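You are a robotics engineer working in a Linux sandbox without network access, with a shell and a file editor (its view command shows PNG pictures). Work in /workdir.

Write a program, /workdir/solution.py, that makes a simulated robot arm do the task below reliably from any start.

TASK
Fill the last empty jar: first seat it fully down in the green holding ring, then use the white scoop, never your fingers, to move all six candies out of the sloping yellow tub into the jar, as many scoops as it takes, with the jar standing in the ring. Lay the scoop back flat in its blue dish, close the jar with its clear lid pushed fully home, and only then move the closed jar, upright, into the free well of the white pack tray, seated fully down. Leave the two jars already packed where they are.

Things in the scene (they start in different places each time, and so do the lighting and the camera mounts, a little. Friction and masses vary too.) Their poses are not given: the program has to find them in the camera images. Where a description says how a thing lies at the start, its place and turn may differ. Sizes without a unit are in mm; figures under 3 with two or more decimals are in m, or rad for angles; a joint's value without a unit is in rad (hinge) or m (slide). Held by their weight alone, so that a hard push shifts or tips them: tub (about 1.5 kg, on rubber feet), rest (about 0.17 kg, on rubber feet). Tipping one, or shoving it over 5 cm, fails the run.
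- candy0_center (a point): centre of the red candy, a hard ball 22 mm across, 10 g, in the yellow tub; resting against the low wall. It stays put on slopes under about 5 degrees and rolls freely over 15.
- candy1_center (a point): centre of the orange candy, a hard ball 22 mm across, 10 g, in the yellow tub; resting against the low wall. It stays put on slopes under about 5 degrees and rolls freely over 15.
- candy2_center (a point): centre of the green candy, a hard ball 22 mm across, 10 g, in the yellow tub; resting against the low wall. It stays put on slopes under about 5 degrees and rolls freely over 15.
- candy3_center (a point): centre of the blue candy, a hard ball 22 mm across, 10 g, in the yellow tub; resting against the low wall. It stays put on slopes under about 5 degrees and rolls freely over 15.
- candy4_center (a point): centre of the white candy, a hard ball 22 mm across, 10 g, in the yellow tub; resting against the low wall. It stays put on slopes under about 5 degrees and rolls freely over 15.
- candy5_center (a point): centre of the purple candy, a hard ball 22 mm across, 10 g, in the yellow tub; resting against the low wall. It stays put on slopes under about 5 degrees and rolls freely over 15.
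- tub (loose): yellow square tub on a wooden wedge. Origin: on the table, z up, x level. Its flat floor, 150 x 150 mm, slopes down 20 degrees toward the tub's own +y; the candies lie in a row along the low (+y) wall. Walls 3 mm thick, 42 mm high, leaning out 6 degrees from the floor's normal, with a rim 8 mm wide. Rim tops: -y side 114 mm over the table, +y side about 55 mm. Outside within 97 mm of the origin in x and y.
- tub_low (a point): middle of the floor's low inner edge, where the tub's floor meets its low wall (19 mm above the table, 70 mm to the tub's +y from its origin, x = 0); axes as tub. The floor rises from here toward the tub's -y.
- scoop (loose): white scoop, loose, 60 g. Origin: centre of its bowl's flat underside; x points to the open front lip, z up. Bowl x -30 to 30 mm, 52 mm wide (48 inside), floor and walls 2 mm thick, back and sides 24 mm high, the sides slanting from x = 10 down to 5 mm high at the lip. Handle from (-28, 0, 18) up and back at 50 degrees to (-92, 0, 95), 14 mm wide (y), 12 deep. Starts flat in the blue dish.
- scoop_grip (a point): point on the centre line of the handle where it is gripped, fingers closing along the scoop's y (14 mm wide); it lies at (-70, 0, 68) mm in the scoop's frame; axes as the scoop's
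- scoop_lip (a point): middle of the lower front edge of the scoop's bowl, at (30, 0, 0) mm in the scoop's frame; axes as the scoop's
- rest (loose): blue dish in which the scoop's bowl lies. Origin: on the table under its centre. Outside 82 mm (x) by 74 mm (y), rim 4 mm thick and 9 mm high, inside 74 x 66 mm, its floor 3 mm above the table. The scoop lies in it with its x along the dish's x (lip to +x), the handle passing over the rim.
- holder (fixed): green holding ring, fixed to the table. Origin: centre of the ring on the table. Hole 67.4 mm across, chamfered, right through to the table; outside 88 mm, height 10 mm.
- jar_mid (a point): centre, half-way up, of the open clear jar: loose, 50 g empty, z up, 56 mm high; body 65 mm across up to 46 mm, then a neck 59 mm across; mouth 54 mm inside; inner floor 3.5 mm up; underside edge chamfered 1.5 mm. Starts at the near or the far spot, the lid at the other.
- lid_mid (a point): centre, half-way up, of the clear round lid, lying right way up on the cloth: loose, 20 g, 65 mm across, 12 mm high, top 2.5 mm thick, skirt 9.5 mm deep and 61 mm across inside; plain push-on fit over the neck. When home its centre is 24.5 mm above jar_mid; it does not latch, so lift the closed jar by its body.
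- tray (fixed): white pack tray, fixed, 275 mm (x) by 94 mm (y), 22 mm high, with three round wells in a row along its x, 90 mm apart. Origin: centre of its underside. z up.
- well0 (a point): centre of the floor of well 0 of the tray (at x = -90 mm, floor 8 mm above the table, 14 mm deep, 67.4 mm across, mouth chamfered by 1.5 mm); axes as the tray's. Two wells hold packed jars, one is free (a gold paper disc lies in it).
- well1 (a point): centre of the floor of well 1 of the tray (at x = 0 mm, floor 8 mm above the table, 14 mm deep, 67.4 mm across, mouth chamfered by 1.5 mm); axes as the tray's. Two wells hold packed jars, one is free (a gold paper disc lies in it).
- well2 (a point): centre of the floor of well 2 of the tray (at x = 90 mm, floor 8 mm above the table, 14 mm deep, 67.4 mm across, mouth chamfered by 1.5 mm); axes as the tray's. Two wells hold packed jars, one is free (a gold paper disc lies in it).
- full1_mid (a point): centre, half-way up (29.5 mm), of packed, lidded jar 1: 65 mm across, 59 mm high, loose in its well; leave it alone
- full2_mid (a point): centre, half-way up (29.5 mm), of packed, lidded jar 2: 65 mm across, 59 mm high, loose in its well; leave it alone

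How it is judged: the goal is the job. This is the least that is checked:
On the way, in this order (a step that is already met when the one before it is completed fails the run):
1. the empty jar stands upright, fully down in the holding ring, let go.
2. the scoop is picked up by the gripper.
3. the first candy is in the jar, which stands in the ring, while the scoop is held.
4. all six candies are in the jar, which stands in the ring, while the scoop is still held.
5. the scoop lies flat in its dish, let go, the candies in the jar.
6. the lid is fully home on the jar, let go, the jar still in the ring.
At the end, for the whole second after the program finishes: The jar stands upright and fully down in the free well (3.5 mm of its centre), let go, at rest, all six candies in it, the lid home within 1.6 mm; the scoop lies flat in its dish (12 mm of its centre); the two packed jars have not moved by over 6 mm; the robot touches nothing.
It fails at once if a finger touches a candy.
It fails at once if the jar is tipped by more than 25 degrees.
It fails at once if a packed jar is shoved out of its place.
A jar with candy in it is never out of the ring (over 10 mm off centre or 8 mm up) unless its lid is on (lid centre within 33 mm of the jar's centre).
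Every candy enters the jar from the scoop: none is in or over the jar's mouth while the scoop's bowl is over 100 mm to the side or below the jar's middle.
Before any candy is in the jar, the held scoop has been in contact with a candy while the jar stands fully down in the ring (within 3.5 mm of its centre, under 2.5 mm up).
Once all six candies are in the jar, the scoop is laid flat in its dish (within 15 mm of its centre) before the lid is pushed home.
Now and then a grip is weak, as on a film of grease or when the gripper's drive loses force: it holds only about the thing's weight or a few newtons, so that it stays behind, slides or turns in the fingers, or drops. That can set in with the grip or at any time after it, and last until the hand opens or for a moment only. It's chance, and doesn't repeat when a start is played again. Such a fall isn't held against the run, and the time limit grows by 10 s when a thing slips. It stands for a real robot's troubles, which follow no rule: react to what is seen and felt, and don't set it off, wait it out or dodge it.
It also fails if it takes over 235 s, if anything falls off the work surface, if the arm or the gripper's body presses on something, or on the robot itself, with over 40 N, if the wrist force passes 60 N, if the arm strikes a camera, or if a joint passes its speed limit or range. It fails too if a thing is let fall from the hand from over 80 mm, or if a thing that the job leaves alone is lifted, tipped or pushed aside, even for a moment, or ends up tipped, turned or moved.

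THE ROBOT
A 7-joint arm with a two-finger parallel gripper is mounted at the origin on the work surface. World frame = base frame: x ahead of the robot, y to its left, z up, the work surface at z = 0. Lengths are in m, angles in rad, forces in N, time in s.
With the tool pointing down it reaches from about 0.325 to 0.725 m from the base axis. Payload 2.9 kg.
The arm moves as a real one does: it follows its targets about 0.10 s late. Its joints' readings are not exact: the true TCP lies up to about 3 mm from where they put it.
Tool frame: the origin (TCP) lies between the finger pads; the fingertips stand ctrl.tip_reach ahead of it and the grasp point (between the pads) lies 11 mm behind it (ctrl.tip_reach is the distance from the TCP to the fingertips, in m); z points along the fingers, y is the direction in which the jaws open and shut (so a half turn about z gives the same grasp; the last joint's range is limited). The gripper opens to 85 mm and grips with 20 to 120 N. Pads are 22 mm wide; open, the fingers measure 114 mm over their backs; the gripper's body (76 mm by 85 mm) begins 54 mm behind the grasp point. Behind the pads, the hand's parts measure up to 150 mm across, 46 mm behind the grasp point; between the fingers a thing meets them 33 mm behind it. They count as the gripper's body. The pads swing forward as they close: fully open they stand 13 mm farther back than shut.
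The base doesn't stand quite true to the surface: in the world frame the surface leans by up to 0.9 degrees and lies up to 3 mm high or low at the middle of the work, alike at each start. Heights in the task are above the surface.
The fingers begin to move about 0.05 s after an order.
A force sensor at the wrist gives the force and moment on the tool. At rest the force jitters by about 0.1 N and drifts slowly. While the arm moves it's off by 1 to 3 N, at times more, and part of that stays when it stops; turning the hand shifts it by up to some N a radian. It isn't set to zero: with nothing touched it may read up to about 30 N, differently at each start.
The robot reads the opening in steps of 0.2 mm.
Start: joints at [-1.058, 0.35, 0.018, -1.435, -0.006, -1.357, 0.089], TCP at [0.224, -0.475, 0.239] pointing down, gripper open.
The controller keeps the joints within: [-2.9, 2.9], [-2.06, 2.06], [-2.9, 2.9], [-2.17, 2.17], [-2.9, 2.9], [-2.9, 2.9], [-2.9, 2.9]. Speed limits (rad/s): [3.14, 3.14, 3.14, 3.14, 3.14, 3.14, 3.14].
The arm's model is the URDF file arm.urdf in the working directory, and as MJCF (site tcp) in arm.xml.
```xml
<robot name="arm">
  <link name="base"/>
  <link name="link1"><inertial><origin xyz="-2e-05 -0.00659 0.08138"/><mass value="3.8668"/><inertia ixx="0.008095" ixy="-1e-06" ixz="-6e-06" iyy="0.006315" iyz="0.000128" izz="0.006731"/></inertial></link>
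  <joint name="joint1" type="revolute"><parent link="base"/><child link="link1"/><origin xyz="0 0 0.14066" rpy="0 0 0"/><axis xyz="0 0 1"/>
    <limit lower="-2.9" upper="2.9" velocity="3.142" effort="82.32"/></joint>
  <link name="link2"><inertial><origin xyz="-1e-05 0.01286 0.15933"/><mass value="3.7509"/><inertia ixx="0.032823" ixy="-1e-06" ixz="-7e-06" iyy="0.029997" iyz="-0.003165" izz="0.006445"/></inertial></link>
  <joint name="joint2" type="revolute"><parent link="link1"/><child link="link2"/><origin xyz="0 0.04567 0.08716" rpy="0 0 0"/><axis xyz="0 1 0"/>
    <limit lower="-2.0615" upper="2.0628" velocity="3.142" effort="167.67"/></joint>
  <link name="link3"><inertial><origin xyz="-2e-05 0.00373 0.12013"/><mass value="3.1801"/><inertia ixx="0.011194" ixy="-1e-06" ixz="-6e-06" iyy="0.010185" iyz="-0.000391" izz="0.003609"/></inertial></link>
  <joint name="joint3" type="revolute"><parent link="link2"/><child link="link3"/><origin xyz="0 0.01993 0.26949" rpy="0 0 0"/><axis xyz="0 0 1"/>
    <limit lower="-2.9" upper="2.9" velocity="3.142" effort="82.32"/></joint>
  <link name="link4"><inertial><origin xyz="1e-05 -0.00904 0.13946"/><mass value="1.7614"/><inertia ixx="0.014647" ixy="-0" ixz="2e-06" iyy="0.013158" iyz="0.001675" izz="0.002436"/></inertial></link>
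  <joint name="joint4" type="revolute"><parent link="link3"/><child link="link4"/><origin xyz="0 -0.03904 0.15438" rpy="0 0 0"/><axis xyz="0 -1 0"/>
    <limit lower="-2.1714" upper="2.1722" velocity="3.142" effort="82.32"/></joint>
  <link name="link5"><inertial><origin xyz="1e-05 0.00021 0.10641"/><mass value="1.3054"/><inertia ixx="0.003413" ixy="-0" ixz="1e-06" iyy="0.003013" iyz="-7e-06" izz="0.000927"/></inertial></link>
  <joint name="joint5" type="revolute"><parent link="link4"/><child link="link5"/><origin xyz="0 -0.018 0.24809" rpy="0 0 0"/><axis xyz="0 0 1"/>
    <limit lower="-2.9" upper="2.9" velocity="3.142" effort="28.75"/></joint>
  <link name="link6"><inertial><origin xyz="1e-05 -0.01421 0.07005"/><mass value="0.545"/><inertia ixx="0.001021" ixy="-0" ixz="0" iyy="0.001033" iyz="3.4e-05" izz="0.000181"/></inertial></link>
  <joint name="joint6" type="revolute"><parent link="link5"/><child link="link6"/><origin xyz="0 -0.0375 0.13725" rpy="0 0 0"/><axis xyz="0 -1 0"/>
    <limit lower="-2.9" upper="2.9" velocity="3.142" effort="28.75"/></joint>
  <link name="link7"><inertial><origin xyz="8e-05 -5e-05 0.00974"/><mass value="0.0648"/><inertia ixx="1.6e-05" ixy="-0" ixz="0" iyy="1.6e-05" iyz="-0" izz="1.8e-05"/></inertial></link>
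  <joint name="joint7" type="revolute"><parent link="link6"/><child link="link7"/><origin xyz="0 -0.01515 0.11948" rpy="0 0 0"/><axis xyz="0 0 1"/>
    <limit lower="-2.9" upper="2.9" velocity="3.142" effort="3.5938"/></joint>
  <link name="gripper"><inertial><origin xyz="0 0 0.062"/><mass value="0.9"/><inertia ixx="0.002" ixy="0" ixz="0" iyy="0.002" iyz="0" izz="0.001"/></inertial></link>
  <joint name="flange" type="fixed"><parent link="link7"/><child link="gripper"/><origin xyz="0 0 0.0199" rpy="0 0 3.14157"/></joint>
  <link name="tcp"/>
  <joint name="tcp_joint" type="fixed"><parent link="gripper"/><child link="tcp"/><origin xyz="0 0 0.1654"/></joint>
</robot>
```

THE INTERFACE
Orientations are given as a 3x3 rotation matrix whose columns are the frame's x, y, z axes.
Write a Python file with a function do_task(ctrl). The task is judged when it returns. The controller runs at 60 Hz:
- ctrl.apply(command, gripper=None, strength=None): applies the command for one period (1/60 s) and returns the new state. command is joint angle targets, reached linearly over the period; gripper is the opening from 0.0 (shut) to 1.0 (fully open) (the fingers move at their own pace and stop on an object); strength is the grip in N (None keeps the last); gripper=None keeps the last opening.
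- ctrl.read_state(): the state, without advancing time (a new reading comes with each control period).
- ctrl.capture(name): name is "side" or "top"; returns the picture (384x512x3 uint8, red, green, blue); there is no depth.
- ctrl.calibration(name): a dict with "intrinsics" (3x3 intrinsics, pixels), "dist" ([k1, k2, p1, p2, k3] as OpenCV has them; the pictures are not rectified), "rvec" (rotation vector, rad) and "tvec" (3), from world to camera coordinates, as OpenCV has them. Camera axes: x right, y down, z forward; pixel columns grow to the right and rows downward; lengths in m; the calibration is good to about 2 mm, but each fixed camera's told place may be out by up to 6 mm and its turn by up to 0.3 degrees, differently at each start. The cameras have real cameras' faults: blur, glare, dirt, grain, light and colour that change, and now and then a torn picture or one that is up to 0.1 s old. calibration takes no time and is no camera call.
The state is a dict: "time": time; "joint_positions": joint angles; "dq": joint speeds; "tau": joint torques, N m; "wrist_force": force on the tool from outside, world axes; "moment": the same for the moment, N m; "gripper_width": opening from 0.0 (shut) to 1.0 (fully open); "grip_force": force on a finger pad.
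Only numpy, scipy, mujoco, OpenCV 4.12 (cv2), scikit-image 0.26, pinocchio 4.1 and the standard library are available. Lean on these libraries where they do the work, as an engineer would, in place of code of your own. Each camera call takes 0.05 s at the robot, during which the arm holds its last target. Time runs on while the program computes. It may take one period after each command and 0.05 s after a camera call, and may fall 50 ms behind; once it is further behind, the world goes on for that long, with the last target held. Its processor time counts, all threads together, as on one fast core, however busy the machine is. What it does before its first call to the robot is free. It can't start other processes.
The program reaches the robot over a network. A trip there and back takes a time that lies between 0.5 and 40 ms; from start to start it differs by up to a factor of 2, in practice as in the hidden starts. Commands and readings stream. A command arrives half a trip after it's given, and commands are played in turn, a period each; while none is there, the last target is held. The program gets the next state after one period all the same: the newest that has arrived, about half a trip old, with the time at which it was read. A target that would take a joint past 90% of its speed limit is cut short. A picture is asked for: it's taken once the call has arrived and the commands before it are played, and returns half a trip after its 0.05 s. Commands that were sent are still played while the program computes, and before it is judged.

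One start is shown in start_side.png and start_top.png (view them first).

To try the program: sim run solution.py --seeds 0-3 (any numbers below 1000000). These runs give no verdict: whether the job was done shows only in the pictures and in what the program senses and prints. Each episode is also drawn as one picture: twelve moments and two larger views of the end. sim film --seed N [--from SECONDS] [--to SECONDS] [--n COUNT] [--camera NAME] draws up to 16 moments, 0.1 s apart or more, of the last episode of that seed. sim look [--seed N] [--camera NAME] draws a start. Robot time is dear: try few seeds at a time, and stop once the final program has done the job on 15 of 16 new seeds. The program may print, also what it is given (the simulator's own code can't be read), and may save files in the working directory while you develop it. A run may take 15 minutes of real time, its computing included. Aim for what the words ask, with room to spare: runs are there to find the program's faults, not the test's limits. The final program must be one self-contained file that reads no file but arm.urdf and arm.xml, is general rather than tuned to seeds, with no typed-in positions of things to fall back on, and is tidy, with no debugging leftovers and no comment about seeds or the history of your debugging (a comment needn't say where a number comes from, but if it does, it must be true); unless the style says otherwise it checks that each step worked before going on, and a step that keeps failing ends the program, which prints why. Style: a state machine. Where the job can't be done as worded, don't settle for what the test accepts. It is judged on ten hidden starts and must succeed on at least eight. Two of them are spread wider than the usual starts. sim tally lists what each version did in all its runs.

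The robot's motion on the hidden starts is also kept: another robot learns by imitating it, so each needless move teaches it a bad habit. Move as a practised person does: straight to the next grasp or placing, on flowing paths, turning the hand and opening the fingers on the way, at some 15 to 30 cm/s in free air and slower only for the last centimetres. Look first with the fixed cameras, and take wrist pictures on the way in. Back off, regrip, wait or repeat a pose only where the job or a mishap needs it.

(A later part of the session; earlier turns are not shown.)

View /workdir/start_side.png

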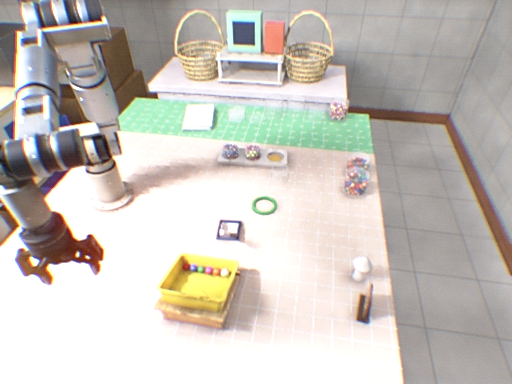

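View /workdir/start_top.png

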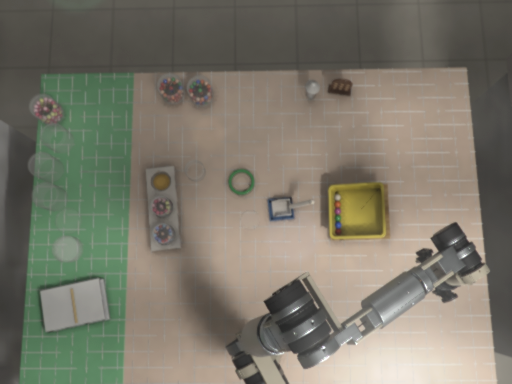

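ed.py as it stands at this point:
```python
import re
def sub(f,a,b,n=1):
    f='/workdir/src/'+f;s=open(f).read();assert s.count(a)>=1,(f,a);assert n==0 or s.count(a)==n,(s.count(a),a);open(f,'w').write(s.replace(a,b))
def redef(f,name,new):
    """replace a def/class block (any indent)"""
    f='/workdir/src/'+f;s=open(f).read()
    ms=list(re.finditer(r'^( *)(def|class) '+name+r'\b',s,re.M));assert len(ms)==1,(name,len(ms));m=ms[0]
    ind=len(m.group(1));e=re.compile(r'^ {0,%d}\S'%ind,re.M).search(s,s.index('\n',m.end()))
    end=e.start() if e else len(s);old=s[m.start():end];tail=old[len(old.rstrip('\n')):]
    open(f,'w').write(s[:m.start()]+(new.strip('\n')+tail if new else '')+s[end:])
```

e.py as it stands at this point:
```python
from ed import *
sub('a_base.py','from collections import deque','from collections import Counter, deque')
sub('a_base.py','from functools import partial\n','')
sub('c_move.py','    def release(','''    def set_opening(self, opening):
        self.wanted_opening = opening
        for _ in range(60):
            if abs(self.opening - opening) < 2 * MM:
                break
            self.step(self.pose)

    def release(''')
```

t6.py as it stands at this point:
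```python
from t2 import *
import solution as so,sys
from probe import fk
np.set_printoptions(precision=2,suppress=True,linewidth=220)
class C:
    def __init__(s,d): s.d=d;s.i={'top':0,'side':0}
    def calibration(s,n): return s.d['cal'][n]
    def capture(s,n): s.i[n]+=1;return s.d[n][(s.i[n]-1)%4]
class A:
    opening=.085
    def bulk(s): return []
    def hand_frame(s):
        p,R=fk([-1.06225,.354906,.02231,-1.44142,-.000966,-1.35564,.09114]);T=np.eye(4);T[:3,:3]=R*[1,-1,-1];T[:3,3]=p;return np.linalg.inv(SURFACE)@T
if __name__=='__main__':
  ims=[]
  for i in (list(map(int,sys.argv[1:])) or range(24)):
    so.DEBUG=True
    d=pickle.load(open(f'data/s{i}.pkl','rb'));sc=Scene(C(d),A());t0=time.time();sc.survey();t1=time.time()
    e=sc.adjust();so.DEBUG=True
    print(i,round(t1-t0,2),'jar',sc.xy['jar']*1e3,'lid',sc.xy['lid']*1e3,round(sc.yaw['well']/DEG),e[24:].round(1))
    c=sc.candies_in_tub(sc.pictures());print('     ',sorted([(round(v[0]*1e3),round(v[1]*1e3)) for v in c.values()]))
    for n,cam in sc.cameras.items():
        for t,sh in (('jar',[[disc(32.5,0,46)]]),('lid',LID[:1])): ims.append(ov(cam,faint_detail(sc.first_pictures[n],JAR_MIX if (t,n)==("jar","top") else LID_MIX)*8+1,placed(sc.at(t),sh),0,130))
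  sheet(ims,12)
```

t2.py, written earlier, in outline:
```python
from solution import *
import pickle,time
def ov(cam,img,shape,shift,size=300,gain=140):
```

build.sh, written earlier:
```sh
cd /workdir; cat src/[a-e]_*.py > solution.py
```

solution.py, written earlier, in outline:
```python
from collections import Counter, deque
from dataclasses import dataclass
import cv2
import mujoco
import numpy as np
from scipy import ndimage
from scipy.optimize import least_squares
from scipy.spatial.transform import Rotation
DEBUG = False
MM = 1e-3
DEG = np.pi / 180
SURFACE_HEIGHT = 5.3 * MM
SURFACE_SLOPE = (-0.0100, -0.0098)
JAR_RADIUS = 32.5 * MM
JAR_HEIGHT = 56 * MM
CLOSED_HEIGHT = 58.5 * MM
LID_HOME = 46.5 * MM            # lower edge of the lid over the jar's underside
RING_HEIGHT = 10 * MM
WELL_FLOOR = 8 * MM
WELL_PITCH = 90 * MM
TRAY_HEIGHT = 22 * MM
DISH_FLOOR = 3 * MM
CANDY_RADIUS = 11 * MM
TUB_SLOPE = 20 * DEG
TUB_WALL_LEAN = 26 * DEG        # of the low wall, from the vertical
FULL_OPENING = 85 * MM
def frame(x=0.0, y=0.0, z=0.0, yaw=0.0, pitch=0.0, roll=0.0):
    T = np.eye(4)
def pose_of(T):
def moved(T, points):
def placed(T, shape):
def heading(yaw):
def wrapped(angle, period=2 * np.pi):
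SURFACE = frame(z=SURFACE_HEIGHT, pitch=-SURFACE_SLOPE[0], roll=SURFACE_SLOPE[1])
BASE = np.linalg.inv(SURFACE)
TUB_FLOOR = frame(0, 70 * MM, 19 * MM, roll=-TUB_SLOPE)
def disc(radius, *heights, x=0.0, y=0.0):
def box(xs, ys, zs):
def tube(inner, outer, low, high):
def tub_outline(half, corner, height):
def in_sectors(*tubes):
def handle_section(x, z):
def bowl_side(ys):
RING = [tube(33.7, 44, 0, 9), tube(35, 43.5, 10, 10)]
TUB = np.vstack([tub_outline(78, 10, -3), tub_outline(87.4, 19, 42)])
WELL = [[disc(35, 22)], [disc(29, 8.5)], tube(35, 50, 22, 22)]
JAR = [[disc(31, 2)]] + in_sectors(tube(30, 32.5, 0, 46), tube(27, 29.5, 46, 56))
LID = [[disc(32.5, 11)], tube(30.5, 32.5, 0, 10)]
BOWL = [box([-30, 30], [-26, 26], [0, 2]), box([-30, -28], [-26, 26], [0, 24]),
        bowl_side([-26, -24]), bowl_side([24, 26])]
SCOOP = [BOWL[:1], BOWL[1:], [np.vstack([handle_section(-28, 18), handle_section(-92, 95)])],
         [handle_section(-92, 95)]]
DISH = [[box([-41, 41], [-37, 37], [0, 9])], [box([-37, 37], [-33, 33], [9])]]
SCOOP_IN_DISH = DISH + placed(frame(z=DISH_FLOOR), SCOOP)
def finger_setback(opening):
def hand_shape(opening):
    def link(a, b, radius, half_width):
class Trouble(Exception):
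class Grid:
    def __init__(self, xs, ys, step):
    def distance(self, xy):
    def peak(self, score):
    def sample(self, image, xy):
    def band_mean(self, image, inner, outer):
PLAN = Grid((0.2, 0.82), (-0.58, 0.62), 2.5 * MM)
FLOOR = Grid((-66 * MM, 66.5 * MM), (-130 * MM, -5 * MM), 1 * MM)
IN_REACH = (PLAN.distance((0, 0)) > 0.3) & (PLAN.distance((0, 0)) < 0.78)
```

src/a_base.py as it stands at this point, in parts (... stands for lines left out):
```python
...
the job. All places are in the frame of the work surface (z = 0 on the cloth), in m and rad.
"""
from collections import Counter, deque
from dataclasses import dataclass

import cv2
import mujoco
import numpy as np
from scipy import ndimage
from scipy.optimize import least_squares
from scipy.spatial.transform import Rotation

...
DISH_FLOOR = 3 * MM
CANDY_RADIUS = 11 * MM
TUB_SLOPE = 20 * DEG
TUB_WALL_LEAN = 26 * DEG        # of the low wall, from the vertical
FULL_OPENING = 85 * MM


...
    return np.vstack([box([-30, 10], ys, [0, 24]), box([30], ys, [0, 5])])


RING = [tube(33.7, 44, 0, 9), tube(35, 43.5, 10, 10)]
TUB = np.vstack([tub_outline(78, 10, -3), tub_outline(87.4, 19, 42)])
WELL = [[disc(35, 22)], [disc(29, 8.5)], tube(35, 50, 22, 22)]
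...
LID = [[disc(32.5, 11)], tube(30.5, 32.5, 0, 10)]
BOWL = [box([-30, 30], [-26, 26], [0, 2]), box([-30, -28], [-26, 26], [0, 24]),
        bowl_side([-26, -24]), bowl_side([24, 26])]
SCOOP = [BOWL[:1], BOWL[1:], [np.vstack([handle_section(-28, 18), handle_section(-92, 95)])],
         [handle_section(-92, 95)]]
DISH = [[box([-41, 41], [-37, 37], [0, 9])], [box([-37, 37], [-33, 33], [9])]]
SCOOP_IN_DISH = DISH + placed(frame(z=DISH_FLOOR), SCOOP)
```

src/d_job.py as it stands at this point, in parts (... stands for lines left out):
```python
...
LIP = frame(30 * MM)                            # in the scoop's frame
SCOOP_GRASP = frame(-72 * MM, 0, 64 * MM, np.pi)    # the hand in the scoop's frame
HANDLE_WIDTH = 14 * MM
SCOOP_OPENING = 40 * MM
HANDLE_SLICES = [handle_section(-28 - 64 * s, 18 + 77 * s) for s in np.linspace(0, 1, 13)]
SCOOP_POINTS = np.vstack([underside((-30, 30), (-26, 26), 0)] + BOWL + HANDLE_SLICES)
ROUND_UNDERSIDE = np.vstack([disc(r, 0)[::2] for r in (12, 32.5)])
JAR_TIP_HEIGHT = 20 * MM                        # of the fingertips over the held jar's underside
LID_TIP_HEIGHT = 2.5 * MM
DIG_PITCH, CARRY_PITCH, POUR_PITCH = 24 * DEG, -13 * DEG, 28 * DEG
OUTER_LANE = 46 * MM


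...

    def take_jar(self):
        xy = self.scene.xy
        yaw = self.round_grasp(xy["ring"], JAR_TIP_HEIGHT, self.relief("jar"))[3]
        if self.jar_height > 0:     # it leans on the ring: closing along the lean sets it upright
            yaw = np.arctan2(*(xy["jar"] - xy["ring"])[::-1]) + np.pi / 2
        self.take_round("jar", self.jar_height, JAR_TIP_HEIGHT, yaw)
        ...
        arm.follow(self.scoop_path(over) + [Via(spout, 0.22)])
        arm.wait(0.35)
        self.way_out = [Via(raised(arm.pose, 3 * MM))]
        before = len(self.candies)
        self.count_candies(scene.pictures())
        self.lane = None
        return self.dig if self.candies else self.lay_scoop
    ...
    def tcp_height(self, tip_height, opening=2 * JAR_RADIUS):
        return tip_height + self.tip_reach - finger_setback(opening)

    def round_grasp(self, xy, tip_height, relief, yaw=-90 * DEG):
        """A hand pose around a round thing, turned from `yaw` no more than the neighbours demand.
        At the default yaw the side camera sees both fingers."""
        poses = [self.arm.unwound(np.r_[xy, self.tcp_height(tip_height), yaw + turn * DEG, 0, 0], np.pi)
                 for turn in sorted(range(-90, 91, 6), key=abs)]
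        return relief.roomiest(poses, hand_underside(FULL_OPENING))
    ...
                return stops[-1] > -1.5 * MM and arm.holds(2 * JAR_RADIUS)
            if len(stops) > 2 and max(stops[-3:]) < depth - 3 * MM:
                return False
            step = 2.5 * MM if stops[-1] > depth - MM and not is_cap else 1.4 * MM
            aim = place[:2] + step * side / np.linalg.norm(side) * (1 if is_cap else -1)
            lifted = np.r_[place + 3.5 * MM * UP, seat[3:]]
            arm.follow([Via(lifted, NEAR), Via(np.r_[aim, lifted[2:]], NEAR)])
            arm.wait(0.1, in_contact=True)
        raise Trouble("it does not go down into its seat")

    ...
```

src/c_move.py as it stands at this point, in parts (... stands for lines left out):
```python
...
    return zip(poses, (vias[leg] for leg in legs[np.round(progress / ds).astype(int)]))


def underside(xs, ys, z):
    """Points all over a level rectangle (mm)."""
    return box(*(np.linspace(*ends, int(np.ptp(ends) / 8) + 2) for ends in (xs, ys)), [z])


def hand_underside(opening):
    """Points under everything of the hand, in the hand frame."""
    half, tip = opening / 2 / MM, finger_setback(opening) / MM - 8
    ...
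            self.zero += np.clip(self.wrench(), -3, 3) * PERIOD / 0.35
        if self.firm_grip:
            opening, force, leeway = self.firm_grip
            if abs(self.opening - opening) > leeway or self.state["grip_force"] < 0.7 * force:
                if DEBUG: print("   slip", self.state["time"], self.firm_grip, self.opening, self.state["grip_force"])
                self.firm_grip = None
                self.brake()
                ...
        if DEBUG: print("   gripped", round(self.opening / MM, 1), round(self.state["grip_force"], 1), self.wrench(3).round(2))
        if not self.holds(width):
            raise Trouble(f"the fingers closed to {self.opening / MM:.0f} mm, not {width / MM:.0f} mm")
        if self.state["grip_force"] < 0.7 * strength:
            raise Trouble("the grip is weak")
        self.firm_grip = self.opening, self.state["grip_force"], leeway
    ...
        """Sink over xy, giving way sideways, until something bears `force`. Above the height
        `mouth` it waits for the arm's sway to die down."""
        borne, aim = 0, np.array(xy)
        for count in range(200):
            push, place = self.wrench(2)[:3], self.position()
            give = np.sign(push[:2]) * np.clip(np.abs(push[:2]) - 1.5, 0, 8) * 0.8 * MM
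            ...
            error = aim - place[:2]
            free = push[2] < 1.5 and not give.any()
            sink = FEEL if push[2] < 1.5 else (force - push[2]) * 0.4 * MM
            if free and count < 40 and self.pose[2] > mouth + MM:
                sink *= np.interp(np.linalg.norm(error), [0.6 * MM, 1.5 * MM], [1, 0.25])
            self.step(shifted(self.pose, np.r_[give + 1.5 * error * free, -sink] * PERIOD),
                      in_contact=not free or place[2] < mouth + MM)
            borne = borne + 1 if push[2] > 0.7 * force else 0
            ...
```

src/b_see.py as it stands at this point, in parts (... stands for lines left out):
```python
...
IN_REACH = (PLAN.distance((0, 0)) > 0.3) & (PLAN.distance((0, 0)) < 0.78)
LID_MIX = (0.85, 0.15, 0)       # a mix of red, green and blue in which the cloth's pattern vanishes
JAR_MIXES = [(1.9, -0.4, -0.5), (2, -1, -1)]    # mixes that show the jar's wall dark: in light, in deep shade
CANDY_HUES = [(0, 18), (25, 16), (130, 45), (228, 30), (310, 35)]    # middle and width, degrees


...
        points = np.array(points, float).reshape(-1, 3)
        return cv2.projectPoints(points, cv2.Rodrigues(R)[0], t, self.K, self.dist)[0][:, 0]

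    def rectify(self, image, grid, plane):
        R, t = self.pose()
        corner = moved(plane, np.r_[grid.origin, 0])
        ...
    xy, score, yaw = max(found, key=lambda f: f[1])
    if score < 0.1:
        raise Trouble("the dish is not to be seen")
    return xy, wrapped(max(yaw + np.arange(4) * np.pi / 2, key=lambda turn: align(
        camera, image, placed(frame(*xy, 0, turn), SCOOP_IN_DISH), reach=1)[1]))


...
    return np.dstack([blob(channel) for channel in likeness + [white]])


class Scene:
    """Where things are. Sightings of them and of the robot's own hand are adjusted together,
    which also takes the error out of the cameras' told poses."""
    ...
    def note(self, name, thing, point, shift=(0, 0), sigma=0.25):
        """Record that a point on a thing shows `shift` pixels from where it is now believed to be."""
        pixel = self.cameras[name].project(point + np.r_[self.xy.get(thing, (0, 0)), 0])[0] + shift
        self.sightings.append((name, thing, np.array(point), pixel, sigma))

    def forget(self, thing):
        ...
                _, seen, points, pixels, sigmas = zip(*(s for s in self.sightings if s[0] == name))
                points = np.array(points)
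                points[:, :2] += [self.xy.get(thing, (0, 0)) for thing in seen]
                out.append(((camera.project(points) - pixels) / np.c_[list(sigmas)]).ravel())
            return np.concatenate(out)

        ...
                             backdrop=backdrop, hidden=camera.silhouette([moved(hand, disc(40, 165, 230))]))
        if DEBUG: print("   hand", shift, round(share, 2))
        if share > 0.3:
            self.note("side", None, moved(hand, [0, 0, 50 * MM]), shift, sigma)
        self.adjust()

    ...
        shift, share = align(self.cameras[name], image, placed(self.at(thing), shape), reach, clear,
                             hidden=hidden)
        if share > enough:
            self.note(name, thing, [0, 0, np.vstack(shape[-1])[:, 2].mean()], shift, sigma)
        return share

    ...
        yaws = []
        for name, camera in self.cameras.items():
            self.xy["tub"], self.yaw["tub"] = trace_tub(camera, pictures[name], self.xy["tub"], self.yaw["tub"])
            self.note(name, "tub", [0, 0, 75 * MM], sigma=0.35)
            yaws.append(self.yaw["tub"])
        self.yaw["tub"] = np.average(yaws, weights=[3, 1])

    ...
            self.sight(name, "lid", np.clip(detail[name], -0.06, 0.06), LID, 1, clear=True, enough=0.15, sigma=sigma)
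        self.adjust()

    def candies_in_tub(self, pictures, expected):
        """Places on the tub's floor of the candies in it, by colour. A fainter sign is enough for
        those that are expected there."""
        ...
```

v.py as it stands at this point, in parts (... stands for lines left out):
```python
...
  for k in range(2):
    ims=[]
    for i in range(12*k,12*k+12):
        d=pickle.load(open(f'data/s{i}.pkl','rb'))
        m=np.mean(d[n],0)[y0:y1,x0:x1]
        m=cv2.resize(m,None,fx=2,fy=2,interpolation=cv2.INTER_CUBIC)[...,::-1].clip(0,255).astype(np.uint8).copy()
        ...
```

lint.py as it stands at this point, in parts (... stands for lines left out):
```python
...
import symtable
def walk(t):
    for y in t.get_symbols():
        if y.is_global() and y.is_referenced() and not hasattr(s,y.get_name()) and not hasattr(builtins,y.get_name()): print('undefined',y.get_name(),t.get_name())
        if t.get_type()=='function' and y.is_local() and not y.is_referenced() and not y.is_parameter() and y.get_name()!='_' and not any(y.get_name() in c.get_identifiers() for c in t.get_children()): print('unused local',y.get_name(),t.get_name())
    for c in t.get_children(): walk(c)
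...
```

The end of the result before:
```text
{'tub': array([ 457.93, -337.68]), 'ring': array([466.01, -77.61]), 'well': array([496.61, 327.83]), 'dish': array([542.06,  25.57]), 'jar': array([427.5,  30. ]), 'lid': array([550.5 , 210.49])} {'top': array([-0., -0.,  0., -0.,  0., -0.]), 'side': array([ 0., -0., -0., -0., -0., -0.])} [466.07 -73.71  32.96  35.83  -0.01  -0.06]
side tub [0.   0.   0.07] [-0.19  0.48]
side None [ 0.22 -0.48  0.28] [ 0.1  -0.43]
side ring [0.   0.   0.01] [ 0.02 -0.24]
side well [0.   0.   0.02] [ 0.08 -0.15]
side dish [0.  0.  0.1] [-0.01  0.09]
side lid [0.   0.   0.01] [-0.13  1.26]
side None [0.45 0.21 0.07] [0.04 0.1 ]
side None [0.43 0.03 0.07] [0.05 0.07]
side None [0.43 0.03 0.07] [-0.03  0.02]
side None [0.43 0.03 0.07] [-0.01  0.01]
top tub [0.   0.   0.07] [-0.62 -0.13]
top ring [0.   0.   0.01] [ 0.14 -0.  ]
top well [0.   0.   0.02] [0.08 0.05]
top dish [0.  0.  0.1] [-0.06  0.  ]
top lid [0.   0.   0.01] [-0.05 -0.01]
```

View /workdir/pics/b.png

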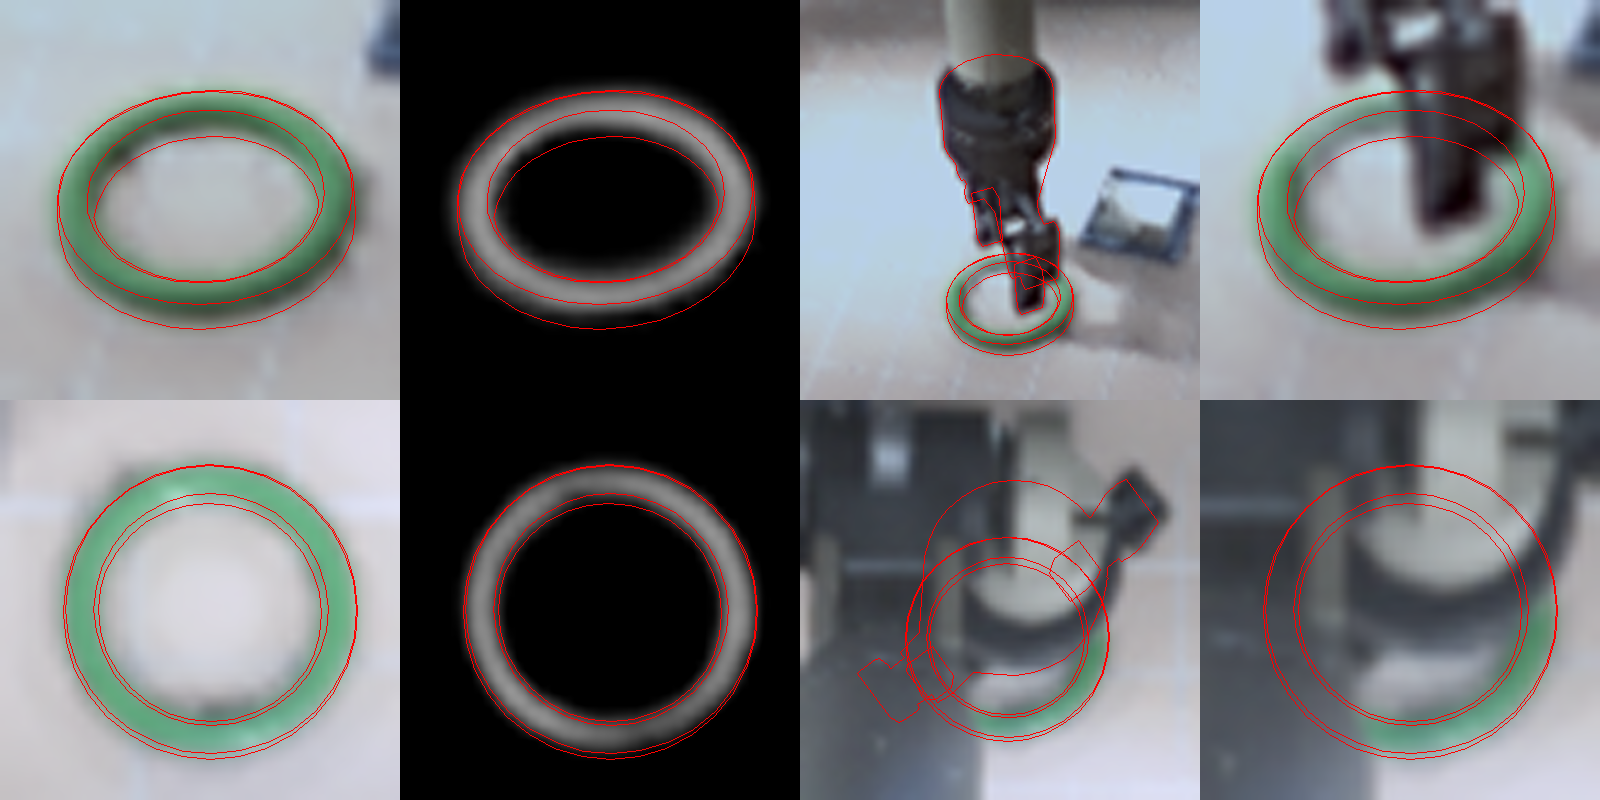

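```bash
cd /workdir; cat > e.py <<'E'
from ed import *
sub('a_base.py','RING = [tube(33.7, 44, 0, 9), tube(35, 43.5, 10, 10)]','RING = [tube(35, 43.3, 5, 9)]        # the part of it that shows green')
sub('a_base.py','TUB_WALL_LEAN = 26 * DEG        # of the low wall, from the vertical\n','')
sub('a_base.py','''SCOOP = [BOWL[:1], BOWL[1:], [np.vstack([handle_section(-28, 18), handle_section(-92, 95)])],
         [handle_section(-92, 95)]]''','''HANDLE_SLICES = [handle_section(-28 - 64 * s, 18 + 77 * s) for s in np.linspace(0, 1, 13)]
HANDLE = np.vstack([HANDLE_SLICES[0], HANDLE_SLICES[-1]])
SCOOP = [BOWL[:1], BOWL[1:], [HANDLE], HANDLE_SLICES[-1:]]
SCOOP_POINTS = np.vstack([underside((-30, 30), (-26, 26), 0)] + BOWL + HANDLE_SLICES)''')
redef('c_move.py','underside(?=\\(xs)','')
sub('a_base.py','def tube(','''def underside(xs, ys, z):
    """Points all over a level rectangle."""
    return box(*(np.linspace(*ends, int(np.ptp(ends) / 8) + 2) for ends in (xs, ys)), [z])


def tube(''')
f='b_see.py'
sub(f,'''    return xy, wrapped(max(yaw + np.arange(4) * np.pi / 2, key=lambda turn: align(
        camera, image, placed(frame(*xy, 0, turn), SCOOP_IN_DISH), reach=1)[1]))''','''    level, tint = brightness(image), faint_detail(image, (-1, 0.5, 0.5))

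    def handle_evidence(turn):
        pixels = camera.project(moved(frame(*xy, DISH_FLOOR, turn), np.mean(HANDLE_SLICES, axis=1)))
        over_rim, over_cloth = (ndimage.map_coordinates(channel, part.T[::-1], order=1)
                                for channel, part in ((level, pixels[1:3]), (tint, pixels[4:11])))
        return over_rim.min() + 3 * np.median(over_cloth)

    return xy, wrapped(max(yaw + np.arange(4) * np.pi / 2, key=handle_evidence))''')
sub(f,'np.array(point), pixel, sigma))','np.array(point), pixel, sigma * np.ones(2)))')
sub(f,'/ np.c_[list(sigmas)])','/ sigmas)')
sub(f,'''np.vstack(shape[-1])[:, 2].mean()], shift, sigma)''','''np.vstack(shape[0])[:, 2].mean()], shift, sigma * SPREAD[name])''')
sub(f,'sigma=0.35)\n            yaws','sigma=0.35 * SPREAD[name])\n            yaws')
sub(f,'CANDY_HUES =','SPREAD = {"top": np.array([1, 1]), "side": np.array([1, 1.6])}  # shading blurs heights in the side view\nCANDY_HUES =')
sub(f,'''            self.note("side", None, moved(hand, [0, 0, 50 * MM]), shift, sigma)''','''            edge_on = hand[1, 1] ** 2       # one finger hides the other
            self.note("side", None, moved(hand, [0, 0, 50 * MM]), shift, sigma * np.array([1, 1 + 4 * edge_on]))''')
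sub(f,'class Scene:','''def scoop_evidence(image, backdrop):
    """Per pixel, from -1 to 1: whether it has the scoop's colour, a grey less red than the cloth."""
    def colour(picture):
        level = np.log(np.maximum(cv2.GaussianBlur(picture, (0, 0), 0.6), 0) + 0.1)
        return level @ np.float32([-1, 0.5, 0.5]), np.ptp(level, axis=2)

    (tint, vivid), (old_tint, old_vivid) = colour(image), colour(backdrop)
    cloth = np.float32((old_vivid < 0.25) & (old_tint < 0.06))
    tint = tint - cv2.blur(old_tint * cloth, (41, 41)) / (cv2.blur(cloth, (41, 41)) + 0.01)
    return np.clip(np.minimum((tint - 0.045) / 0.04, (0.36 - vivid) / 0.12), -1, 1)


class Scene:''')
sub(f,'    def candies_in_tub','''    def find_full_jar(self, pictures, near):
        """Find the jar by the candies in it."""
        change = np.log(self.cameras["top"].rectify(self.changes(pictures)["top"], PLAN, frame(z=20 * MM)))
        coloured = np.ptp(change, axis=2) > 0.25
        xy, score = PLAN.peak(PLAN.band_mean(coloured, 0, 31 * MM) * near * self.free_cloth("tub", "dish"))
        if score < 0.35:
            raise Trouble("the filled jar is not to be seen")
        seats = [self.xy[seat] for seat in ("ring", "well") if np.linalg.norm(self.xy[seat] - xy) < 8 * MM]
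        return seats[0] if seats else xy

    def find_scoop(self, pictures, lost_at, ground):
        """The frame of the scoop, which has fallen near the frame `lost_at` and rests on `ground`:
        the one whose outline covers the most of its colour in both pictures."""
        evidence = {name: scoop_evidence(pictures[name], self.backdrop[name]) * (1 - camera.silhouette(self.arm.bulk()))
                    for name, camera in self.cameras.items()}
        pieces, fine, middle = BOWL + [HANDLE], 3, np.array([-20, 0, 20]) * MM
        corners, cuts = np.vstack(pieces) - middle, np.cumsum([len(piece) for piece in pieces])[:-1]
        enlarged = {name: cv2.resize(image, None, fx=fine, fy=fine) for name, image in evidence.items()}

        def outline(name, pose, scale):
            pixels = np.int32((self.cameras[name].project(moved(frame(*pose), corners)) + 0.5) * scale)
            corner = pixels.min(0)
            mask = np.zeros(np.ptp(pixels, axis=0)[::-1] + 1, np.float32)
            for piece in np.split(pixels - corner, cuts):
                cv2.fillConvexPoly(mask, cv2.convexHull(piece), 1)
            return mask, corner

        def resting_height(pose):
            return ground.lowest([pose], SCOOP_POINTS * [0.9, 0.75, 1] - middle)[0]

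        def misfit(pose):
            total = 1500 * abs(pose[2] - resting_height(pose)) + 15 * np.abs(pose[4:]).sum()
            for name, weight in (("top", 1.0), ("side", 0.5)):
                mask, corner = outline(name, pose, fine)
                total -= weight * np.vdot(mask, window(enlarged[name], corner, mask.shape[::-1])) / fine ** 2
            return total

        guesses, (x, y, _, yaw, _, _), top = [], pose_of(lost_at), self.cameras["top"]
        for turn, pitch, roll in product(range(-60, 61, 12), (-50, -25, 0, 20, 45), (-90, -30, 0, 30, 90)):
            pose = np.array([x, y, 40 * MM, yaw + turn * DEG, pitch * DEG, roll * DEG])
            mask, corner = outline("top", pose, 1)
            area = window(evidence["top"], corner - 45, np.add(mask.shape[::-1], 90))
            shift = np.subtract(cv2.minMaxLoc(cv2.matchTemplate(area, mask, cv2.TM_CCORR))[3], 45)
            pixel = top.project(pose[:3])[0] + shift
            pose[:2] = top.lift(pixel, pose[2])
            pose[2] = resting_height(pose)
            pose[:2] = top.lift(pixel, pose[2])
            guesses.append(pose)
        steps = np.vstack([np.zeros(6), np.diag([4 * MM] * 3 + [8 * DEG] * 3)])
        for keep in (4, 1):
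            guesses = [minimize(misfit, pose, method="Nelder-Mead",
                                options={"initial_simplex": pose + steps, "maxfev": 200}).x
                       for pose in sorted(guesses, key=misfit)[:keep]]
        if DEBUG: print("   scoop", guesses[0] / ([MM] * 3 + [DEG] * 3), misfit(guesses[0]), resting_height(guesses[0]) / MM)
        if misfit(guesses[0]) > -40:
            raise Trouble("the scoop is not to be seen")
        return frame(*guesses[0]) @ frame(*-middle)

    def candies_in_tub''')
sub(f,'    def rectify(','''    def lift(self, pixel, height):
        """Where the ray through a pixel is at this height."""
        R, t = self.pose()
        ray = R.T @ np.r_[cv2.undistortPoints(np.array([[pixel]], float), self.K, self.dist).ravel(), 1]
        eye = -R.T @ t
        return (eye + ray * (height - eye[2]) / ray[2])[:2]

    def rectify(''')
sub('a_base.py','import least_squares','import least_squares, minimize')
sub('a_base.py','from dataclasses import dataclass\n','from dataclasses import dataclass\nfrom itertools import product\n')

f='c_move.py'
sub(f,'''            if free and count < 40 and self.pose[2] > mouth + MM:
                sink *= np.interp(np.linalg.norm(error), [0.6 * MM, 1.5 * MM], [1, 0.25])
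            self.step(shifted(self.pose, np.r_[give + 1.5 * error * free, -sink] * PERIOD),''','''            if free and count < 70 and mouth + MM < self.pose[2] < mouth + 4 * MM:
                sink *= np.interp(np.linalg.norm(error), [0.5 * MM, 1.1 * MM], [1, 0.15])
            centring = np.clip(4 * error, -0.005, 0.005) * free
            self.step(shifted(self.pose, np.r_[give + centring, -sink] * PERIOD),''')
sub(f,'for count in range(200):','for count in range(260):')
sub(f,'0.7 * force:\n                if DEBUG','0.85 * force:\n                if DEBUG')
sub(f,'< 0.7 * strength','< 0.85 * strength')

f='d_job.py'
sub(f,'''HANDLE_SLICES = [handle_section(-28 - 64 * s, 18 + 77 * s) for s in np.linspace(0, 1, 13)]
SCOOP_POINTS = np.vstack([underside((-30, 30), (-26, 26), 0)] + BOWL + HANDLE_SLICES)
''','')
sub(f,'SCOOP_OPENING = 40 * MM','SCOOP_OPENING = 34 * MM')
sub(f,'''            lifted = np.r_[place + 3.5 * MM * UP, seat[3:]]
            arm.follow([Via(lifted, NEAR), Via(np.r_[aim, lifted[2:]], NEAR)])
            arm.wait(0.1, in_contact=True)''','''            lifted = np.r_[place + 8 * MM * UP, seat[3:]]
            arm.follow([Via(lifted, NEAR), Via(np.r_[aim, lifted[2:]], NEAR)])''')
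sub(f,'stops[-1] > depth - MM and','stops[-1] > depth - 3 * MM and')
sub(f,'''        yaw = self.round_grasp(xy["ring"], JAR_TIP_HEIGHT, self.relief("jar"))[3]
''','''        yaw = BROADSIDE
''')
sub(f,'yaw=-90 * DEG):','yaw=BROADSIDE):')
sub(f,'''demand.
        At the default yaw the side camera sees both fingers."""''','''demand."""''')
sub(f,'OUTER_LANE = ',"BROADSIDE = -90 * DEG                           # the hand's yaw at which the side camera sees it best\nOUTER_LANE = ")
sub(f,'        before = len(self.candies)\n','')
redef(f,'relief','''
    def relief(self, *without, hollow_tub=False):
        middle = 90 * self.scene.tray_middle
        rim = [(-88, -79), (79, 88)] if hollow_tub else [(-88, 88)]
        tub = ([box(xs, [y, y + 5], [42]) for xs in rim for y in range(-160, 10, 5)]
               + [box([-88, 88], ys, [42]) for ys in ((-163, -154), (4, 13))]
               + [box([-97, 97], [y, y + 5], [0]) for y in range(-175, 25, 5)]
               + [disc(11, 19, x=x / MM, y=y / MM) for x, y in self.candies.values()])
        things = {
            "tub": [moved(TUB_FLOOR, piece) for piece in tub],
            "well": [box([middle - 138, middle + 138], [-47, 47], [22])]
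            + [disc(32.5, 67, x=middle + x) for x in (-90, 0, 90) if middle + x],
            "ring": [disc(44, 10)], "dish": [box([-41, 41], [-37, 37], [3 if hollow_tub else 9])],
            "jar": [disc(32.5, 58 + self.jar_height / MM)], "lid": [disc(32.5, 12 + self.lid_height / MM)]}
        pieces = [moved(T, p) for t in things if t not in without for T in [self.scene.at(t)] for p in things[t]]
        if "scoop" not in without:
            pieces += [moved(self.scoop, p) for p in BOWL + HANDLE_SLICES]
        return Relief(pieces)
'''.replace('hollow_tub','hollow'))
E
python3 e.py; sed -i "s/if t.get_type()=='function' and y.is_local.*/pass/; s/print('undefined',y.get_name(),t.get_name())/t.get_name()!='top' and &/" lint.py; sh build.sh; export OMP_NUM_THREADS=1 OPENBLAS_NUM_THREADS=1
cat > t6b.py <<'E'
from t6 import *
C.read_state=lambda s:None
R={}
for i in range(24):
    d=pickle.load(open(f'data/s{i}.pkl','rb'));sc=Scene(C(d),A());sc.survey();print(i,round(sc.yaw['dish']/DEG),end='; ')
    for n,t,p,px,sg in sc.sightings:
        if t: c=sc.cameras[n];R.setdefault((n,t),[]).append((c.lift(px,p[2])-sc.xy[t])*1e3)
print()
for k,v in sorted(R.items()): print(k,np.median(v,0),np.std(v,0))
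E
python3 t6b.py
cat > t10.py <<'E'
from t2 import *
import solution as so,sys
np.set_printoptions(precision=1,suppress=True,linewidth=200)
class Rep:
    tip_reach=.008
    def __init__(s,D): s.D=D;s.i=0;s.st=D['shots'][0][1]
    def calibration(s,n): return s.D['cal'][n]
    def read_state(s): return s.st
    def capture(s,n):
        m,s.st,im=s.D['shots'][s.i];assert m==n;s.i+=1;return im
def load(f):
    D=pickle.load(open(f,'rb'));c=Rep(D);j=Job(c);so.DEBUG=False;j.survey();so.DEBUG=True
    for n in ('top','side'): j.scene.cameras[n].tweak=D['scene']['tweak'][n]
    j.scene.xy=D['scene']['xy'];return D,c,j
if __name__=='__main__':
  ims=[]
  for n in (9,10,12,13,16,15):
    D,c,j=load(f'data/d{n}.pkl');c.i=len(D['shots'])-8;P=j.scene.pictures(3)
    i=max([i for i,l in enumerate(D['log']) if l[0]['grip_force']>90] or [0]);lost=frame(*D['log'][i][1])@np.linalg.inv(LIP) if i else j.scene.at('dish')
    t0=time.time();T=j.scene.find_scoop(P,lost,j.relief('scoop',hollow=True));print(n,time.time()-t0,pose_of(T)[:3]*1e3,j.scene.xy['dish']*1e3)
    for name,cam in j.scene.cameras.items():
        sh=placed(T,SCOOP[:3]);ims+=[ov(cam,P[name],sh,0,240,170),ov(cam,scoop_evidence(P[name],j.scene.backdrop[name])+1,sh,0,240,127)]
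  sheet(ims,8)
E
for n in 9 10 12 13 15 16; do cp data/r$n.pkl data/d$n.pkl; done; python3 t10.py
```

View /workdir/pics/b.png

```text
unused find_scoop
0 89; 1 90; 2 85; 3 83; 4 86; 5 75; 6 86; 7 97; 8 87; 9 69; 10 78; 11 86; 12 74; 13 87; 14 102; 15 82; 16 76; 17 93; 18 80; 19 89; 20 95; 21 84; 22 100; 23 88; 
('side', 'dish') [0.07 0.07] [0.41 1.96]
('side', 'lid') [-0.57  1.43] [0.53 1.08]
('side', 'ring') [ 0.11 -0.78] [0.1  0.39]
('side', 'tub') [0.25 1.47] [0.43 0.94]
('side', 'well') [-0.12  0.12] [0.69 2.09]
('top', 'dish') [-0.04 -0.03] [0.41 0.33]
('top', 'jar') [-0. -0.] [0. 0.]
('top', 'lid') [ 0.05 -0.02] [0.07 0.03]
('top', 'ring') [0.01 0.15] [0.09 0.07]
('top', 'tub') [-0.67 -0.71] [0.48 0.27]
('top', 'well') [0.08 0.04] [0.27 0.09]
   scoop [ 515.8 -181.1   21.3   89.7    2.2    1. ] -375.18437816903196 20.123396987603854
9 0.8720581531524658 [ 515.6 -161.9    0.6] [449.3 -83.2]
   scoop [ 573.4 -350.5   61.7   93.5   -6.9   -8.2] -508.78238297626643 61.07144529500136
10 1.4321784973144531 [ 574.9 -328.1   44.4] [ 481.1 -132.7]
   scoop [ 557.6 -272.7   78.7   80.    56.1   -0.4] -27.764958143622124 79.5074616644138
Traceback (most recent call last):
  File "/workdir/t10.py", line 20, in <module>
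    t0=time.time();T=j.scene.find_scoop(P,lost,j.relief('scoop',hollow=True));print(n,time.time()-t0,pose_of(T)[:3]*1e3,j.scene.xy['dish']*1e3)
                     ~~~~~~~~~~~~~~~~~~^^^^^^^^^^^^^^^^^^^^^^^^^^^^^^^^^^^^^^
  File "/workdir/solution.py", line 724, in find_scoop
    raise Trouble("the scoop is not to be seen")
solution.Trouble: the scoop is not to be seen
```

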